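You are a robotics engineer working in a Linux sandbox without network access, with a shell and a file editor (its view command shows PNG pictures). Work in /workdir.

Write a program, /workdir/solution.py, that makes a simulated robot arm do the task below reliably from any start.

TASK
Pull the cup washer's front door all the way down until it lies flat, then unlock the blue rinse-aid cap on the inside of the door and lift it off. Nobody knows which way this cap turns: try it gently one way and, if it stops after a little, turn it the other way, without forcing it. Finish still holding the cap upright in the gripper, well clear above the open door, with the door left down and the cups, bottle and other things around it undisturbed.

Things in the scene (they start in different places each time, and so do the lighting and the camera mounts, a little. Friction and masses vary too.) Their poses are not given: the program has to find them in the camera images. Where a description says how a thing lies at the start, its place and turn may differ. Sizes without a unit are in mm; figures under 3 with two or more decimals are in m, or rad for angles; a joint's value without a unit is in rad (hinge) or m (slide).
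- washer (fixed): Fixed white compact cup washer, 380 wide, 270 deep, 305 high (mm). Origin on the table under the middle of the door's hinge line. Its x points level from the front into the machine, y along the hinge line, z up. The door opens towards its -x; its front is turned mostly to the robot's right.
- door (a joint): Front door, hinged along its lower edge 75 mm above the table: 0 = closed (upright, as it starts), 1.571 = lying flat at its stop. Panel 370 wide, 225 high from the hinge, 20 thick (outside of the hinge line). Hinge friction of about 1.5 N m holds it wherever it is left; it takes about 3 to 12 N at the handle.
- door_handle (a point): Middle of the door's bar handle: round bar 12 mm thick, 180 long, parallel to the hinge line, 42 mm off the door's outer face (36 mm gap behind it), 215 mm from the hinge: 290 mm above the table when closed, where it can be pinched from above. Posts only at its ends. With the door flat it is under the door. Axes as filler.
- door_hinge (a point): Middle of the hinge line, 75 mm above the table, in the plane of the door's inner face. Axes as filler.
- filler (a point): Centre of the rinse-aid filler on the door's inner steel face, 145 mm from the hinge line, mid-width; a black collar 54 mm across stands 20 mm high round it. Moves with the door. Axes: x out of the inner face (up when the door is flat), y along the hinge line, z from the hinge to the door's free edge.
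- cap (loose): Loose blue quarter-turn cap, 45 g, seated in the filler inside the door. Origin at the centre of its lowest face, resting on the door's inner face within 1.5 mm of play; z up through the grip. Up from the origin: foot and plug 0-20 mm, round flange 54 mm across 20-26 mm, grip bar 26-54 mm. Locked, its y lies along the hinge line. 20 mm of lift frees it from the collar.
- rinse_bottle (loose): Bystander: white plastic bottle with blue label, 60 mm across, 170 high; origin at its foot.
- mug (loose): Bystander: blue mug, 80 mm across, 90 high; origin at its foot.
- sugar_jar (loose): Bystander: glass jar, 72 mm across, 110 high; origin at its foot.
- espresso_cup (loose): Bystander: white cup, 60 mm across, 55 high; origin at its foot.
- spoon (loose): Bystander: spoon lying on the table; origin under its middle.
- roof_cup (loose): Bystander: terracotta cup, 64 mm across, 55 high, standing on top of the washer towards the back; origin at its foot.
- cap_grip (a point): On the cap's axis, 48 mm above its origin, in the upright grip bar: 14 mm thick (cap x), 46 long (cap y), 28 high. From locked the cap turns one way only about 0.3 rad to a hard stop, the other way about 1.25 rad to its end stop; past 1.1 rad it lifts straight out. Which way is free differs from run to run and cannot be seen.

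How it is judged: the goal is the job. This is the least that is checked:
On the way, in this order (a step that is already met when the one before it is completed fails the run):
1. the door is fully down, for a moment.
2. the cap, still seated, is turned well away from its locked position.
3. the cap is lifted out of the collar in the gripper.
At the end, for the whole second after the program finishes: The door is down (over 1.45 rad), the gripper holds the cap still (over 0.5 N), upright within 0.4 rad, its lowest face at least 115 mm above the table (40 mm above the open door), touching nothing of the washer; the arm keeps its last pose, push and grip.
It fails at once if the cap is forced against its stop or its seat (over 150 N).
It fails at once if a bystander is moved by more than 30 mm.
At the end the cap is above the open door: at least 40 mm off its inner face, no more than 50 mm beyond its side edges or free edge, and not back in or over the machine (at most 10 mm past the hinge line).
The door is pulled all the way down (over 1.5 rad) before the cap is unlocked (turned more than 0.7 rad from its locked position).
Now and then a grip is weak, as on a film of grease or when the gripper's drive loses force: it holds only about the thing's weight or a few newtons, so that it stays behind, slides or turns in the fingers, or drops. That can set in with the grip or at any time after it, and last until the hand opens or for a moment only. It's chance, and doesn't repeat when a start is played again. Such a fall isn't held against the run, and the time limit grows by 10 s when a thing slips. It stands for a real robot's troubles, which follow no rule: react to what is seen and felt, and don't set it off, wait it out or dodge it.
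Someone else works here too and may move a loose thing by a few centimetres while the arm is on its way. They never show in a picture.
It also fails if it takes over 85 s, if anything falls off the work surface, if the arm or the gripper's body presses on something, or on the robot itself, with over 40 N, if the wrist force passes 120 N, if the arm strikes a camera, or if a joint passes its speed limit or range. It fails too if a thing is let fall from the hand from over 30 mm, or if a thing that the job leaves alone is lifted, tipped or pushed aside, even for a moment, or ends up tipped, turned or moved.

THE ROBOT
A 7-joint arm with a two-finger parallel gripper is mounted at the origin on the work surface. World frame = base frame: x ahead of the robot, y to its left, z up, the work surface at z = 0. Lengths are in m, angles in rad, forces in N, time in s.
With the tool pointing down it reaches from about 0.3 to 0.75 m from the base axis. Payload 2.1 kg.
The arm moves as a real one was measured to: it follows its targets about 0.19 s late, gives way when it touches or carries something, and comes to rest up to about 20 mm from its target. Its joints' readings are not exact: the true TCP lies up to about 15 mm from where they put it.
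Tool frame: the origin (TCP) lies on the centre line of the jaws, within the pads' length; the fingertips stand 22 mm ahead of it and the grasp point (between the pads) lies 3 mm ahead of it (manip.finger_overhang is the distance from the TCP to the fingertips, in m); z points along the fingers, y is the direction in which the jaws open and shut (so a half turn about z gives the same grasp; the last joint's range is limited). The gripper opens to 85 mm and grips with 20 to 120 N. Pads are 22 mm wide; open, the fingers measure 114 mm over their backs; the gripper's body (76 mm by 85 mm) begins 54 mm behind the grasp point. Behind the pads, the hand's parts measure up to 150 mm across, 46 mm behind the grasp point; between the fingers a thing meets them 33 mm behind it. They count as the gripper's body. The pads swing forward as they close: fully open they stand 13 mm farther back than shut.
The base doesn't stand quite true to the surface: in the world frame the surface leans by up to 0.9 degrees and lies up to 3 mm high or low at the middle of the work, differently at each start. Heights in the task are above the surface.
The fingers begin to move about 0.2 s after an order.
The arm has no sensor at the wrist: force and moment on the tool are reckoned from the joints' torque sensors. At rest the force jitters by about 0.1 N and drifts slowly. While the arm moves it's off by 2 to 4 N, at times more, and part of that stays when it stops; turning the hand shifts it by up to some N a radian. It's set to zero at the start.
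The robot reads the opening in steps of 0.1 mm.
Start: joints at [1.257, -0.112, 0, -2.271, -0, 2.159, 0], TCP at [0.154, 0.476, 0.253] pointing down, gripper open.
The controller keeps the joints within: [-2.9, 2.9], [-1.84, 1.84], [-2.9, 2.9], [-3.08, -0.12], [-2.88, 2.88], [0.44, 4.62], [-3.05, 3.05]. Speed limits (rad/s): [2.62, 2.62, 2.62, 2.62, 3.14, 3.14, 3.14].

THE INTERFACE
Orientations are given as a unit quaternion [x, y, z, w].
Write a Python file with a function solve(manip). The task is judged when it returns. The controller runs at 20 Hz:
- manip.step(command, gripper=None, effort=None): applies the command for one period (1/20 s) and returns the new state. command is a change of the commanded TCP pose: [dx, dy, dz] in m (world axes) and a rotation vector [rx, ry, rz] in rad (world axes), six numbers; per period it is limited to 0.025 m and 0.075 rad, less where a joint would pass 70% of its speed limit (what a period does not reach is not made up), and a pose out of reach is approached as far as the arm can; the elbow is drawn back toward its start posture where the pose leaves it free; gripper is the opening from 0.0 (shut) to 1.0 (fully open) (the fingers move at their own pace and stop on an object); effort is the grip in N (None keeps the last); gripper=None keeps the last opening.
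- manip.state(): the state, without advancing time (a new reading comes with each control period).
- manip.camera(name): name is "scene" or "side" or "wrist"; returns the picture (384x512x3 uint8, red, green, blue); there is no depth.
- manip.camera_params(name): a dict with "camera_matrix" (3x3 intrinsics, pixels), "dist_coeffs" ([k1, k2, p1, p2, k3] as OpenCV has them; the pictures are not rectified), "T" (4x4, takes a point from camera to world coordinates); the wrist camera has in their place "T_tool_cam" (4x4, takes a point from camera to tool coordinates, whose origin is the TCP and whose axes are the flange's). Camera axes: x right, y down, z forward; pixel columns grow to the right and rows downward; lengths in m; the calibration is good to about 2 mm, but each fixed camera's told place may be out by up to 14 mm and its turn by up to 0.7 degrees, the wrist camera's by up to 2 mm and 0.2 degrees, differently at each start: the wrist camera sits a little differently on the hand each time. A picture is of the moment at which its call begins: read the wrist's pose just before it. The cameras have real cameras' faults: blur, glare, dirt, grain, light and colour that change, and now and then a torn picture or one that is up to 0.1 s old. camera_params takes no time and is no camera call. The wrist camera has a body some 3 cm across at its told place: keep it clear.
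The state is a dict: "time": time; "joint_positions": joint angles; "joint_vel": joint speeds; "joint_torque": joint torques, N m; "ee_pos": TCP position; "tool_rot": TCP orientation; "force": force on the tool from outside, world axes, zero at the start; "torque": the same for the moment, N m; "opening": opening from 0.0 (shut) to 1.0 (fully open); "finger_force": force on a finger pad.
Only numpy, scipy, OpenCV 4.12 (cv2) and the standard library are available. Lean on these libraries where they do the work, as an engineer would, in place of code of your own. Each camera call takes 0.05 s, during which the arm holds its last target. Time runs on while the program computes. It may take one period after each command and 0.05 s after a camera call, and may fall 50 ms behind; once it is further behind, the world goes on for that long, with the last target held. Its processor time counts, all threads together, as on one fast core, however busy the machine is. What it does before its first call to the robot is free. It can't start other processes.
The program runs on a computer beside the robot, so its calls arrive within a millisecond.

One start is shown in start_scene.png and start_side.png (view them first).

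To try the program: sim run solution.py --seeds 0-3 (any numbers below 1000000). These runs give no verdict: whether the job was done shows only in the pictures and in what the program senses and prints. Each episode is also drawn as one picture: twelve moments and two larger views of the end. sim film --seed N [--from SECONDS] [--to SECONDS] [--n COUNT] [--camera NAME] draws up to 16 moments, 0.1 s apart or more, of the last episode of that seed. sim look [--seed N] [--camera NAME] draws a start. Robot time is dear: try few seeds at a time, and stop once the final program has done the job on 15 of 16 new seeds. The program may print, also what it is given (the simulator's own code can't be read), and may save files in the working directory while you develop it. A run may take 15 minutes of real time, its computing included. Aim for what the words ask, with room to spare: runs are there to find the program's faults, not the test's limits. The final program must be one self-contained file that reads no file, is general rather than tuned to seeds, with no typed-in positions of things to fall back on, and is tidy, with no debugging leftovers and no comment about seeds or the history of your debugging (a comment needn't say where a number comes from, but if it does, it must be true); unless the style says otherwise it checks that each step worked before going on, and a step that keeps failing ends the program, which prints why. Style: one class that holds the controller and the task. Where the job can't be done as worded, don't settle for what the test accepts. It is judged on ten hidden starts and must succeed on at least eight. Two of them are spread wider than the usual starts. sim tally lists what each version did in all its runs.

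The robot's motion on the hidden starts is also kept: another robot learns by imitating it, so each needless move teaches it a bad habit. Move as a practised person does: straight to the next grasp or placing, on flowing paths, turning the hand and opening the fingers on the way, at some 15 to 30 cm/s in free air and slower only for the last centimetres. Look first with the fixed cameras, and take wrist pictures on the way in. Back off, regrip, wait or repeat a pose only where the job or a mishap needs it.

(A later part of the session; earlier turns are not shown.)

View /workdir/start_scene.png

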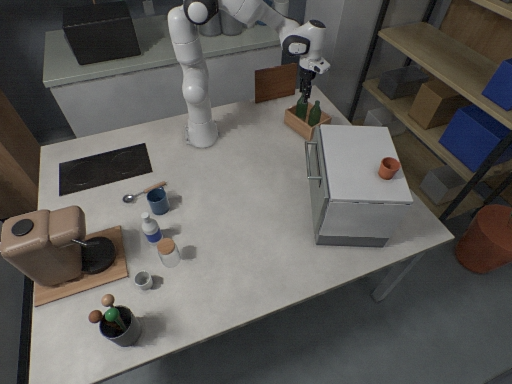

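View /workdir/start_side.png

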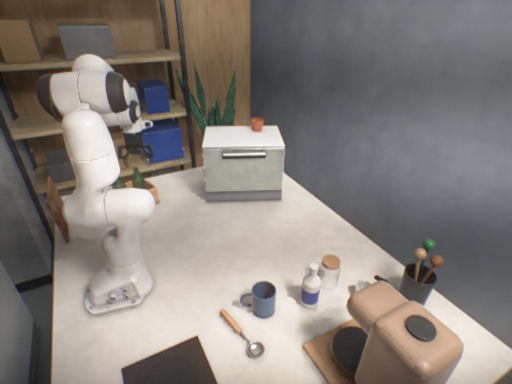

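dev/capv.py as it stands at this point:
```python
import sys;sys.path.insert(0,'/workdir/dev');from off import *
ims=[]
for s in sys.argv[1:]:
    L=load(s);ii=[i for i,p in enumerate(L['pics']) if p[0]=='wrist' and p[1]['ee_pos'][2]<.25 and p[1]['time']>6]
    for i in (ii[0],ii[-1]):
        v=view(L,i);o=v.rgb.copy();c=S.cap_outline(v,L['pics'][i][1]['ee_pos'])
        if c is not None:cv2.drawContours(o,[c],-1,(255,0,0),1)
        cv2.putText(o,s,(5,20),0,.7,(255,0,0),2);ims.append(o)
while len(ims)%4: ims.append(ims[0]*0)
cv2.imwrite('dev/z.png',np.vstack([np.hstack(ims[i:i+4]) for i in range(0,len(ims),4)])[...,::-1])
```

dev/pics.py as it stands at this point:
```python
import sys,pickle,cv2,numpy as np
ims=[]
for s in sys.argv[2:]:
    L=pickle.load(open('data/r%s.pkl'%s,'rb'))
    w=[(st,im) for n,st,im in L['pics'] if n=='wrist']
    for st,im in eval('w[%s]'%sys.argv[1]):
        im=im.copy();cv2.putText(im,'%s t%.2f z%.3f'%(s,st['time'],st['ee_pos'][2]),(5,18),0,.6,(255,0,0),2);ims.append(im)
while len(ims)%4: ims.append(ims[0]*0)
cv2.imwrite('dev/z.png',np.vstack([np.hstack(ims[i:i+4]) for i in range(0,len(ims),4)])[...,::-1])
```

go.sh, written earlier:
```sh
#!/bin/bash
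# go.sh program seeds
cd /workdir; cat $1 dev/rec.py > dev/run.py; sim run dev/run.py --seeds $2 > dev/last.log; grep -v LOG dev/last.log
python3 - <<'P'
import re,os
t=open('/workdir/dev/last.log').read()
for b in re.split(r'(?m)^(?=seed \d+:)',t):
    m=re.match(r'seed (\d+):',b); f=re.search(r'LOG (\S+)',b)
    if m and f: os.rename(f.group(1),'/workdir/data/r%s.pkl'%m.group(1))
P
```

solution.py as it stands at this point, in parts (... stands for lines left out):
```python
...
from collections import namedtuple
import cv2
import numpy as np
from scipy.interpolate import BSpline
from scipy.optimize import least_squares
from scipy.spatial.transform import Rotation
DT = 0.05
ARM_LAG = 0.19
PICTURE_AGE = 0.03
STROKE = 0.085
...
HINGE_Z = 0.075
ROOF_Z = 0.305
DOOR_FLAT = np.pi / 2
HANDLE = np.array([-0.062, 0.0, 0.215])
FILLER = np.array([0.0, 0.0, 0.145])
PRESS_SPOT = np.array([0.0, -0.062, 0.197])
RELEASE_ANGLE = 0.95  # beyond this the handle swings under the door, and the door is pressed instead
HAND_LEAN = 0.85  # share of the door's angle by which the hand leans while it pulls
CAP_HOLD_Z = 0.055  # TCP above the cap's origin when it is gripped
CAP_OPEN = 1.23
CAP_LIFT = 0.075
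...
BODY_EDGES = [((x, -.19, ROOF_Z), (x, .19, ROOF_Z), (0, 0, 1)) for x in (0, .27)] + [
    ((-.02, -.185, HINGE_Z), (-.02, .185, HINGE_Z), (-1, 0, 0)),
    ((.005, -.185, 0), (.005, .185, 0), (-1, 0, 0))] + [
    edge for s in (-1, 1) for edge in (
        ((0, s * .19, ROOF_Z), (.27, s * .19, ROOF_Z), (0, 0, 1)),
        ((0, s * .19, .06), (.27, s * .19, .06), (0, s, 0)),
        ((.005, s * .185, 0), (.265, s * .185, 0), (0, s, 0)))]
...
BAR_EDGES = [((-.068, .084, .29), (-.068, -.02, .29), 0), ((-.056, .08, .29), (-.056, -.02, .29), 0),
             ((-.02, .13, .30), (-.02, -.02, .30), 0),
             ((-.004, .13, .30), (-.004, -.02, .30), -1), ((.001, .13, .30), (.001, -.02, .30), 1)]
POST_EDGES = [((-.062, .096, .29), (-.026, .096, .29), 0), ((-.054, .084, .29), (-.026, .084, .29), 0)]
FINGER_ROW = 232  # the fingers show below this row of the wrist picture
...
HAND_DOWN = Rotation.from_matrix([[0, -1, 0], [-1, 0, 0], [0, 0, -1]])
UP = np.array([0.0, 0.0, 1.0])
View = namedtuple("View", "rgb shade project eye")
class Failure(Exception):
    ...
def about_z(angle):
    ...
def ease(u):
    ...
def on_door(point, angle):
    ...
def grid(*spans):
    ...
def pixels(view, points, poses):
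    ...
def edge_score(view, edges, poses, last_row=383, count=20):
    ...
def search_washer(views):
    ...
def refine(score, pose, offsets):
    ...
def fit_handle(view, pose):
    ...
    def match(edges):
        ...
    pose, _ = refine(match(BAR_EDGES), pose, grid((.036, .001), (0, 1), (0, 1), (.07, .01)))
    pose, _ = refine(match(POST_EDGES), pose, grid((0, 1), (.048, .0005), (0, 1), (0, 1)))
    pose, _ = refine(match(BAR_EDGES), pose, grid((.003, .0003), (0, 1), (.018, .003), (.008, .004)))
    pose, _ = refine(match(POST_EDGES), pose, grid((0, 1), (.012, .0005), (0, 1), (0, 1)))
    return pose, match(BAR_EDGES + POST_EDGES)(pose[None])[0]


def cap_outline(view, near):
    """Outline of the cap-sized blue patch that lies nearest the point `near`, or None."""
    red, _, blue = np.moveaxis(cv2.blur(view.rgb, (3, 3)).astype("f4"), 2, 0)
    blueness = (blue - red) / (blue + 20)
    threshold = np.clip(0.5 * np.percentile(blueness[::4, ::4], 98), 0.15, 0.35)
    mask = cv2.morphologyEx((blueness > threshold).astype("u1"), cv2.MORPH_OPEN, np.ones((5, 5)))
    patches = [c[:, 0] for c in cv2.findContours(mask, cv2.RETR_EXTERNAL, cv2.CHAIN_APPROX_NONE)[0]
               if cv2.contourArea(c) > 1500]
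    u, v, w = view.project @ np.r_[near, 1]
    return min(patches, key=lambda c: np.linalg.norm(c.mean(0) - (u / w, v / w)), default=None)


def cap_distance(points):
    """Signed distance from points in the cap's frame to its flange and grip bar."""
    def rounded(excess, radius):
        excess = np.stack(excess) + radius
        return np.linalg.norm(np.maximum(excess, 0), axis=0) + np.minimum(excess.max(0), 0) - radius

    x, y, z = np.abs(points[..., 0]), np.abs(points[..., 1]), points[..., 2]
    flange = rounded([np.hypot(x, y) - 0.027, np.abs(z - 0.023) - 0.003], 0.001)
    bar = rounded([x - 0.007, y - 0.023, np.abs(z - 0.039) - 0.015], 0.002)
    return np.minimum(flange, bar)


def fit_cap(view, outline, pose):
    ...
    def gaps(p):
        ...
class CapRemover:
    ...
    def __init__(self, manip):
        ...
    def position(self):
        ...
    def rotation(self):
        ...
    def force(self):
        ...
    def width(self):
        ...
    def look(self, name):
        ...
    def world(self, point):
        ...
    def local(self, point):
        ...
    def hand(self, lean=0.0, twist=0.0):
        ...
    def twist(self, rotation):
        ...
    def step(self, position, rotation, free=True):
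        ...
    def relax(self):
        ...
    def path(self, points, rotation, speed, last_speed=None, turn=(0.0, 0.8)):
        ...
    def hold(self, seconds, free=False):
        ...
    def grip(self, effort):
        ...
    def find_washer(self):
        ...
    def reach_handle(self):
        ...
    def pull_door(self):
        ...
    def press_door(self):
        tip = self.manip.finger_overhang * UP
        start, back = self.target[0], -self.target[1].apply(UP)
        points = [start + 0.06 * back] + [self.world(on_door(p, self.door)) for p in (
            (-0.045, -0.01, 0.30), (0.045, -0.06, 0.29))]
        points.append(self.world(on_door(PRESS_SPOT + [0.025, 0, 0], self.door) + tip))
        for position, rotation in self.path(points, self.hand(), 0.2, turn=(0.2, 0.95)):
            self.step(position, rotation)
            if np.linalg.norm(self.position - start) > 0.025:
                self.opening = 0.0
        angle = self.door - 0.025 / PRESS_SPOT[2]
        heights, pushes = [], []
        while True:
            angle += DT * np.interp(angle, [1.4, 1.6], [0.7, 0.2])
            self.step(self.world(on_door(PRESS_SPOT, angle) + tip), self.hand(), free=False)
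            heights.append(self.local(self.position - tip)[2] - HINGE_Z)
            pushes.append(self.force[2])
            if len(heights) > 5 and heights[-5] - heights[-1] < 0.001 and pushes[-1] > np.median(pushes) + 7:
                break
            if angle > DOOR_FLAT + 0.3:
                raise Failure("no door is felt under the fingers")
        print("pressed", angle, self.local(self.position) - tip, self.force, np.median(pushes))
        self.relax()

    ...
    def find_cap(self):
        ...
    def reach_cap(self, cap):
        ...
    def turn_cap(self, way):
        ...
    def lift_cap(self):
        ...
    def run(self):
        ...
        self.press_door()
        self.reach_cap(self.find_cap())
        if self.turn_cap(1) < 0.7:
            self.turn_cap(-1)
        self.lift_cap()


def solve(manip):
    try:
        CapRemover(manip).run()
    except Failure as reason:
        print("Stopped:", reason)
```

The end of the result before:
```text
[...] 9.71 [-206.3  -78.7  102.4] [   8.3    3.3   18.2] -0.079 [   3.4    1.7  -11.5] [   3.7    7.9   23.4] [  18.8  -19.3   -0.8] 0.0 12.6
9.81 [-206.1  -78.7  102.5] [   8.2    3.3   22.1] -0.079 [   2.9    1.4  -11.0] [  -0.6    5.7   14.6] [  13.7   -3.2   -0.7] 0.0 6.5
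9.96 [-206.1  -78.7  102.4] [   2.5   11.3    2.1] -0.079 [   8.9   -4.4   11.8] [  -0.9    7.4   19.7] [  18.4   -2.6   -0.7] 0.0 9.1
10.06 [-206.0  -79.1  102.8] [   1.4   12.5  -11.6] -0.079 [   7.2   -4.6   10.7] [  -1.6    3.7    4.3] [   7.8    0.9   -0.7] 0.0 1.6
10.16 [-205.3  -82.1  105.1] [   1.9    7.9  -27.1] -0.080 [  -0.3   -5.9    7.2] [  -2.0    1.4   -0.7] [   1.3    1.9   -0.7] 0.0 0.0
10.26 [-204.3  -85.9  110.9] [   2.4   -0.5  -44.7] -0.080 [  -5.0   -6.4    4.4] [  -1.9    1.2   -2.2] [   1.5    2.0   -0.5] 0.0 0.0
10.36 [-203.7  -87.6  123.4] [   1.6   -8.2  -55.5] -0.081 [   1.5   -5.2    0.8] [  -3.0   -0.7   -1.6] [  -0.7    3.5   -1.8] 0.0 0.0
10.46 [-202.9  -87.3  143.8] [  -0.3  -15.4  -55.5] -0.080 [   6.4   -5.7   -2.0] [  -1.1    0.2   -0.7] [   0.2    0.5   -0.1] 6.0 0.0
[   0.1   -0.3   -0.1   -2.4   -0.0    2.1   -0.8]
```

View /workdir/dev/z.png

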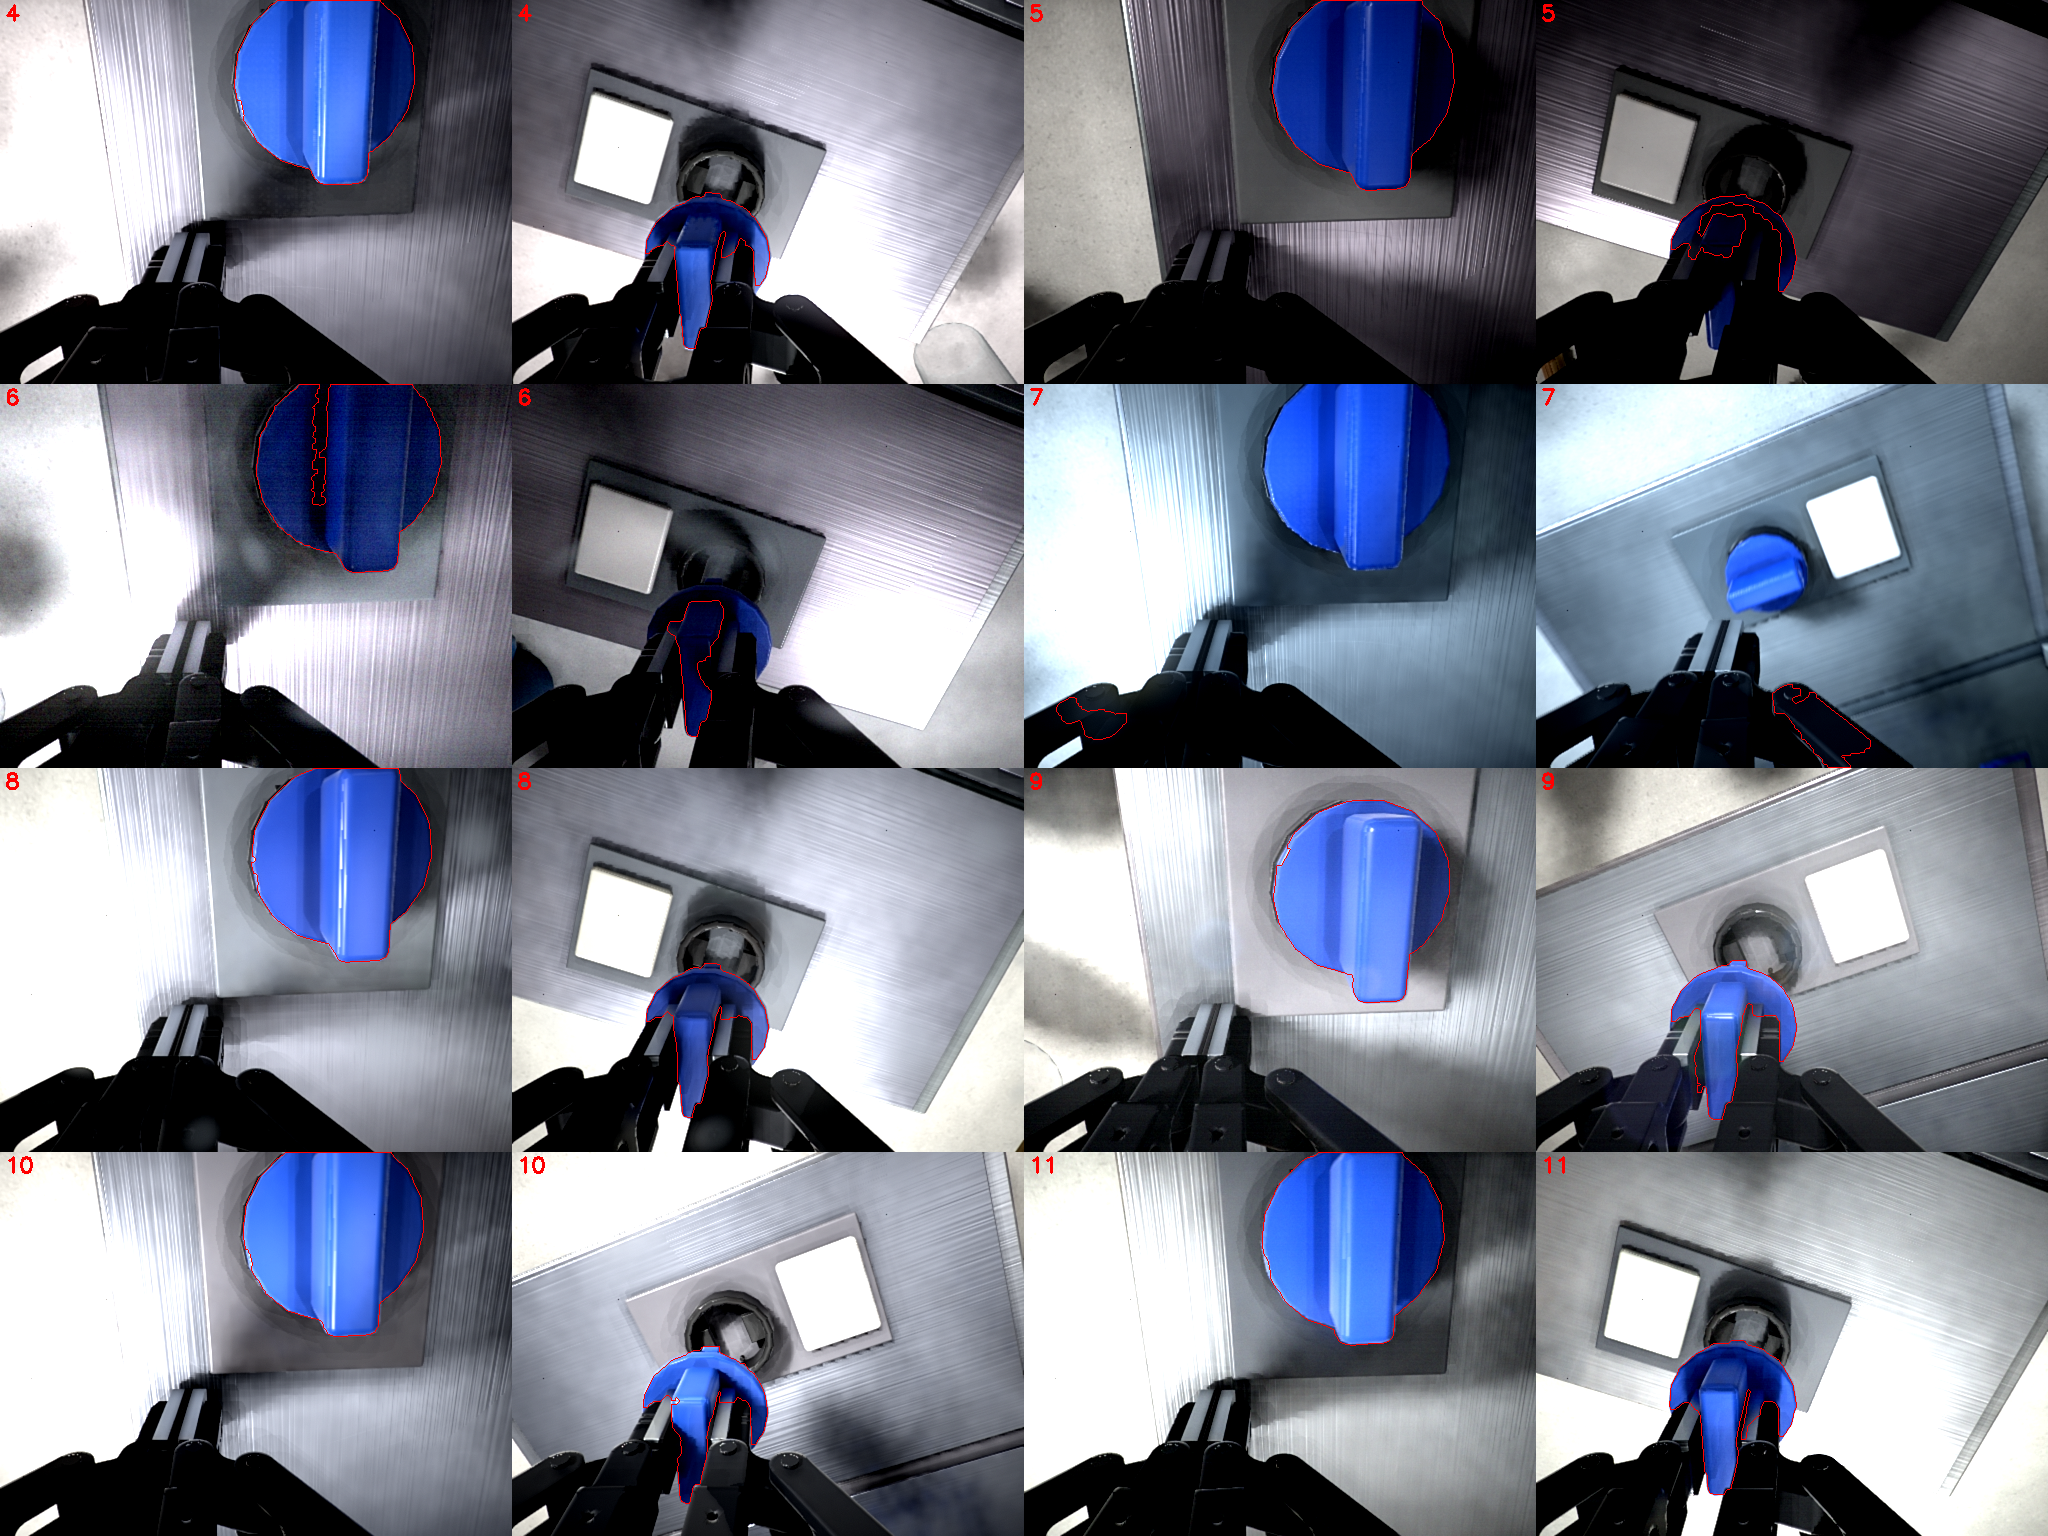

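```bash
cd /workdir; python3 - <<'E'
s=open('solution.py').read()
a=s.index("def cap_outline");b=s.index("def cap_distance")
s=s[:a]+'''def blue_mask(view):
    """The blue pixels, after taking out the picture's colour cast."""
    rgb = cv2.blur(view.rgb, (3, 3)).astype("f4")
    sample = rgb[::8, ::8].reshape(-1, 3)
    sample = sample[(sample.min(1) > 25) & (sample.max(1) < 245)]
    if len(sample) > 100:
        rgb /= np.median(sample / sample[:, 1:2], axis=0)
    blueness = (rgb[..., 2] - np.maximum(rgb[..., 0], rgb[..., 1])) / (rgb[..., 2] + 20)
    mask = cv2.morphologyEx((blueness > 0.2).astype("u1"), cv2.MORPH_OPEN, np.ones((3, 3)))
    return cv2.morphologyEx(mask, cv2.MORPH_CLOSE, np.ones((7, 7)))


def cap_outline(view, near):
    """Outline of the cap-sized blue patch that lies nearest the point `near`, or None."""
    patches = [c[:, 0] for c in cv2.findContours(blue_mask(view), cv2.RETR_EXTERNAL, cv2.CHAIN_APPROX_NONE)[0]
               if cv2.contourArea(c) > 1500]
    u, v, w = view.project @ np.r_[near, 1]
    return min(patches, key=lambda c: np.linalg.norm(c.mean(0) - (u / w, v / w)), default=None)


'''+s[b:]
s=s.replace("np.interp(angle, [1.4, 1.6], [0.7, 0.2])","np.interp(angle, [1.3, 1.52], [0.8, 0.17])")
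open('solution.py','w').write(s)
open('dev/drop.py','w').write(s+'''

def solve(manip):
    r=CapRemover(manip); r.run()
    h=np.random.default_rng(int(r.washer[0]*1e5)).choice([0,0,0.025]); print('lower by',h)
    if h:
        for p in r.path([r.target[0]-h*UP],r.target[1],.15): r.step(*p)
    r.opening=0.03; r.hold(0.8); r.look('wrist')
    r.opening=STROKE
    for p in r.path([r.world([-.155,-.06,.215])],r.hand(),.2): r.step(*p)
    r.hold(.3); r.look('wrist')
''')
E
python3 dev/capv.py 4 5 6 7 8 9 10 11; cp dev/z.png dev/z2.png; mkdir -p data/old; cp data/r*.pkl data/old/
dev/go.sh dev/drop.py 12-19 | grep -v "handle \|drawn"; python3 dev/pics.py " -2:" 12 13 14 15 16 17 18 19
```

View /workdir/dev/z2.png

View /workdir/dev/z.png

```text
seed 12: ran (20.97 s, 0.17 s of it while the program computed)
  peaks (forces smoothed over 0.04 s; joint_speed as a share of its limit): {'wrist_N': 15.1, 'joint_speed': 0.48}
  printed:
    washer [ 0.451  0.27   0.     1.187] 10.032651901245117
    grip 0.010854918032786886 [-0.0604  0.001   0.2896] [-3.9112  1.2916  0.8996]
    pulled 0.010854918032786886
    door 0.903900980207
    pressed 1.64668045151 [-0.1933 -0.07    0.0806] [ -3.3138   2.5429  10.1241] 2.48524250617
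    cap [ 0.0032  0.001   0.0016  0.0339] 0.0766463042129 0.00045229077596
    cap grip 0.013237704918032788 [ 0.0006  0.0002 -0.0027] [-1.1033  0.5442 -1.3583]
    turned 1 0.331659354 0.43139361925 0.0475997303181 0.013237704918032788
    turned -1 1.15867408071 1.23 0.501642472708 0.013237704918032788
    lifted 0.013237704918032788 39.66248928329264 [-0.0242  1.1509 -0.4529] [-0.1391 -0.0047  0.2003]
    lower by 0.0
seed 13: ran (21.32 s, 0.23 s of it while the program computed)
  peaks (forces smoothed over 0.04 s; joint_speed as a share of its limit): {'wrist_N': 13.21, 'joint_speed': 0.47}
  printed:
    washer [ 0.55   0.131  0.     1.239] 10.61980152130127
    grip 0.010987295081967214 [-0.0608  0.0014  0.2895] [ 0.9866  3.0212  3.5962]
    pulled 0.010987295081967214
    door 0.91386172187
    pressed 1.63177461364 [-0.1913 -0.0697  0.081 ] [  0.8756   5.8839  11.3704] 3.13861673816
    cap [-0.001   0.0036  0.0034  0.0137] 0.0783663482872 0.000334830244391
    cap grip 0.013237704918032788 [-0.0019  0.0002 -0.0027] [ 3.6413  2.089  -0.5965]
    turned 1 0.307739801722 0.40139361925 -0.808632979863 0.013237704918032788
    turned -1 1.18331407636 1.23 -0.801990686677 0.013237704918032788
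    lifted 0.013237704918032788 40.236394240425284 [ 4.9751  0.6799 -0.5399] [-0.1377 -0.0017  0.2009]
    lower by 0.025
seed 14: ran (19.57 s, 0.22 s of it while the program computed)
  peaks (forces smoothed over 0.04 s; joint_speed as a share of its limit): {'wrist_N': 12.83, 'joint_speed': 0.42}
  printed:
    washer [ 0.503  0.208  0.     1.606] 12.65284252166748
    grip 0.010987295081967214 [-0.0593  0.0001  0.2887] [-0.9839  1.8174  2.0942]
    pulled 0.010987295081967214
    door 0.906948923405
    pressed 1.60482903665 [-0.1926 -0.0645  0.0851] [ -3.8663   2.96    10.8474] 1.77421450953
    cap [ 0.0021  0.0028  0.0032  0.394 ] 0.0751761398212 0.004
    cap grip 0.013237704918032788 [-0.0004 -0.0004 -0.0002] [-0.3713  0.5898 -1.1939]
    turned 1 1.17394096409 1.23 -0.0973248169763 0.013237704918032788
    lifted 0.013237704918032788 40.95779225041042 [ 0.4236 -0.0066 -2.618 ] [-0.1432 -0.0075  0.201 ]
    lower by 0.025
seed 15: ran (21.25 s, 0.3 s of it while the program computed)
  peaks (forces smoothed over 0.04 s; joint_speed as a share of its limit): {'wrist_N': 14.48, 'joint_speed': 0.5}
  printed:
    washer [ 0.506  0.111  0.     1.134] 11.442337989807129
    grip 0.010987295081967214 [-0.0579 -0.0007  0.2896] [ 0.6576 -0.373   2.511 ]
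    pulled 0.010987295081967214
    door 0.892143707835
    pressed 1.62717322647 [-0.1908 -0.0711  0.0822] [ -3.8698   2.9263  13.0199] 3.96468614667
    cap [-0.0001  0.0063  0.0069 -0.0443] 0.0758975971127 0.00115388123456
    cap grip 0.013237704918032788 [-0.0004  0.0026 -0.0031] [-0.0809 -1.5063  2.4294]
    turned 1 0.309562559133 0.40139361925 -0.706371842096 0.013237704918032788
    turned -1 1.18881655403 1.23 -0.467949452557 0.013237704918032788
    lifted 0.013237704918032788 42.86110818386078 [-1.4278 -3.3259  1.5832] [-0.1338 -0.0003  0.2055]
    lower by 0.0
seed 16: ran (20.2 s, 0.15 s of it while the program computed)
  peaks (forces smoothed over 0.04 s; joint_speed as a share of its limit): {'wrist_N': 13.65, 'joint_speed': 0.42}
  printed:
    washer [ 0.441  0.17   0.     1.658] 12.57793140411377
    grip 0.010987295081967214 [-0.0586  0.0002  0.2893] [-3.4793  1.9586 -0.5862]
    pulled 0.010987295081967214
    door 0.913537614297
    pressed 1.62320549806 [-0.194  -0.0606  0.0843] [ -6.4762   3.3329  11.5515] 2.44280373902
    cap [-0.0011  0.0022  0.0054  0.0518] 0.0803663479119 0.000306453011483
    cap grip 0.013237704918032788 [-0.0005  0.0002 -0.0019] [-2.4025  1.3991 -0.7993]
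    turned 1 0.293639956307 0.38639361925 -0.822364997249 0.013237704918032788
    turned -1 1.18046526556 1.23 -0.300196817547 0.013237704918032788
    lifted 0.013237704918032788 40.64403176307678 [-2.3186  3.1922  0.0655] [-0.1394 -0.0044  0.2041]
    lower by 0.0
seed 17: ran (19.71 s, 0.16 s of it while the program computed)
  peaks (forces smoothed over 0.04 s; joint_speed as a share of its limit): {'wrist_N': 12.79, 'joint_speed': 0.46}
  printed:
    washer [ 0.542  0.132  0.     1.344] 12.862454414367676
    grip 0.010854918032786886 [-0.0593 -0.0015  0.2887] [ 1.0834 -0.6842  2.4164]
    pulled 0.010854918032786886
    door 0.908325903706
    pressed 1.64759410667 [-0.1923 -0.0696  0.0779] [ -1.9467   2.306   10.8496] 3.18098970367
    cap [ 0.0011  0.0053 -0.0005  0.0147] 0.0774625903072 0.00042771602097
    cap grip 0.013237704918032788 [-0.0011  0.0004 -0.002 ] [ 2.6936 -1.4961  1.5595]
    turned 1 1.17576717257 1.23 -0.00291144892168 0.013634836065573771
    lifted 0.013634836065573771 16.535023748874664 [ 1.8183  1.1473  0.0921] [-0.1396 -0.0051  0.1973]
    lower by 0.0
seed 18: ran (20.18 s, 0.18 s of it while the program computed)
  peaks (forces smoothed over 0.04 s; joint_speed as a share of its limit): {'wrist_N': 15.48, 'joint_speed': 0.49}
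  printed:
    washer [ 0.479  0.278  0.     1.134] 10.764056205749512
    grip 0.010987295081967214 [-0.0612  0.0007  0.2892] [-0.0841 -0.7939 -0.1039]
    pulled 0.010987295081967214
    door 0.884669519358
    pressed 1.63407936423 [-0.1914 -0.0698  0.0842] [ -1.1518   2.414   12.8197] 2.69881087922
    cap [ 0.0023  0.0028  0.006   0.0116] 0.0780479860682 0.000467681167355
    cap grip 0.013237704918032788 [ 0.0004 -0.     -0.0028] [ 1.7165  0.1998 -0.5537]
    turned 1 1.1762212235 1.23 0.0528764968122 0.013237704918032788
    lifted 0.013237704918032788 39.716845750808716 [-0.0254  0.5444  0.4957] [-0.1374 -0.003   0.2053]
    lower by 0.0
seed 19: ran (20.2 s, 0.15 s of it while the program computed)
  peaks (forces smoothed over 0.04 s; joint_speed as a share of its limit): {'wrist_N': 17.12, 'joint_speed': 0.68}
  printed:
    washer [ 0.46   0.331  0.     1.134] 10.878128051757812
    grip 0.010987295081967214 [-0.0592 -0.0003  0.2883] [ 1.1128  1.8201 -0.56  ]
    pulled 0.010987295081967214
    door 0.864317293645
    pressed 1.63826922988 [-0.1895 -0.0692  0.0829] [ -2.3762   0.1605  10.3044] 0.858758011807
    cap [ 0.0016  0.0048  0.0048  0.0164] 0.0768472908888 0.000603720214897
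    cap grip 0.013237704918032788 [ 0.0013  0.001  -0.0023] [ 1.6793 -0.3816 -2.1925]
    turned 1 1.1767586571 1.23 0.0100430557627 0.013237704918032788
    lifted 0.013237704918032788 40.3337824344635 [ 0.2503  0.5937 -1.4369] [-0.1357 -0.0003  0.2044]
    lower by 0.0
8 run
```

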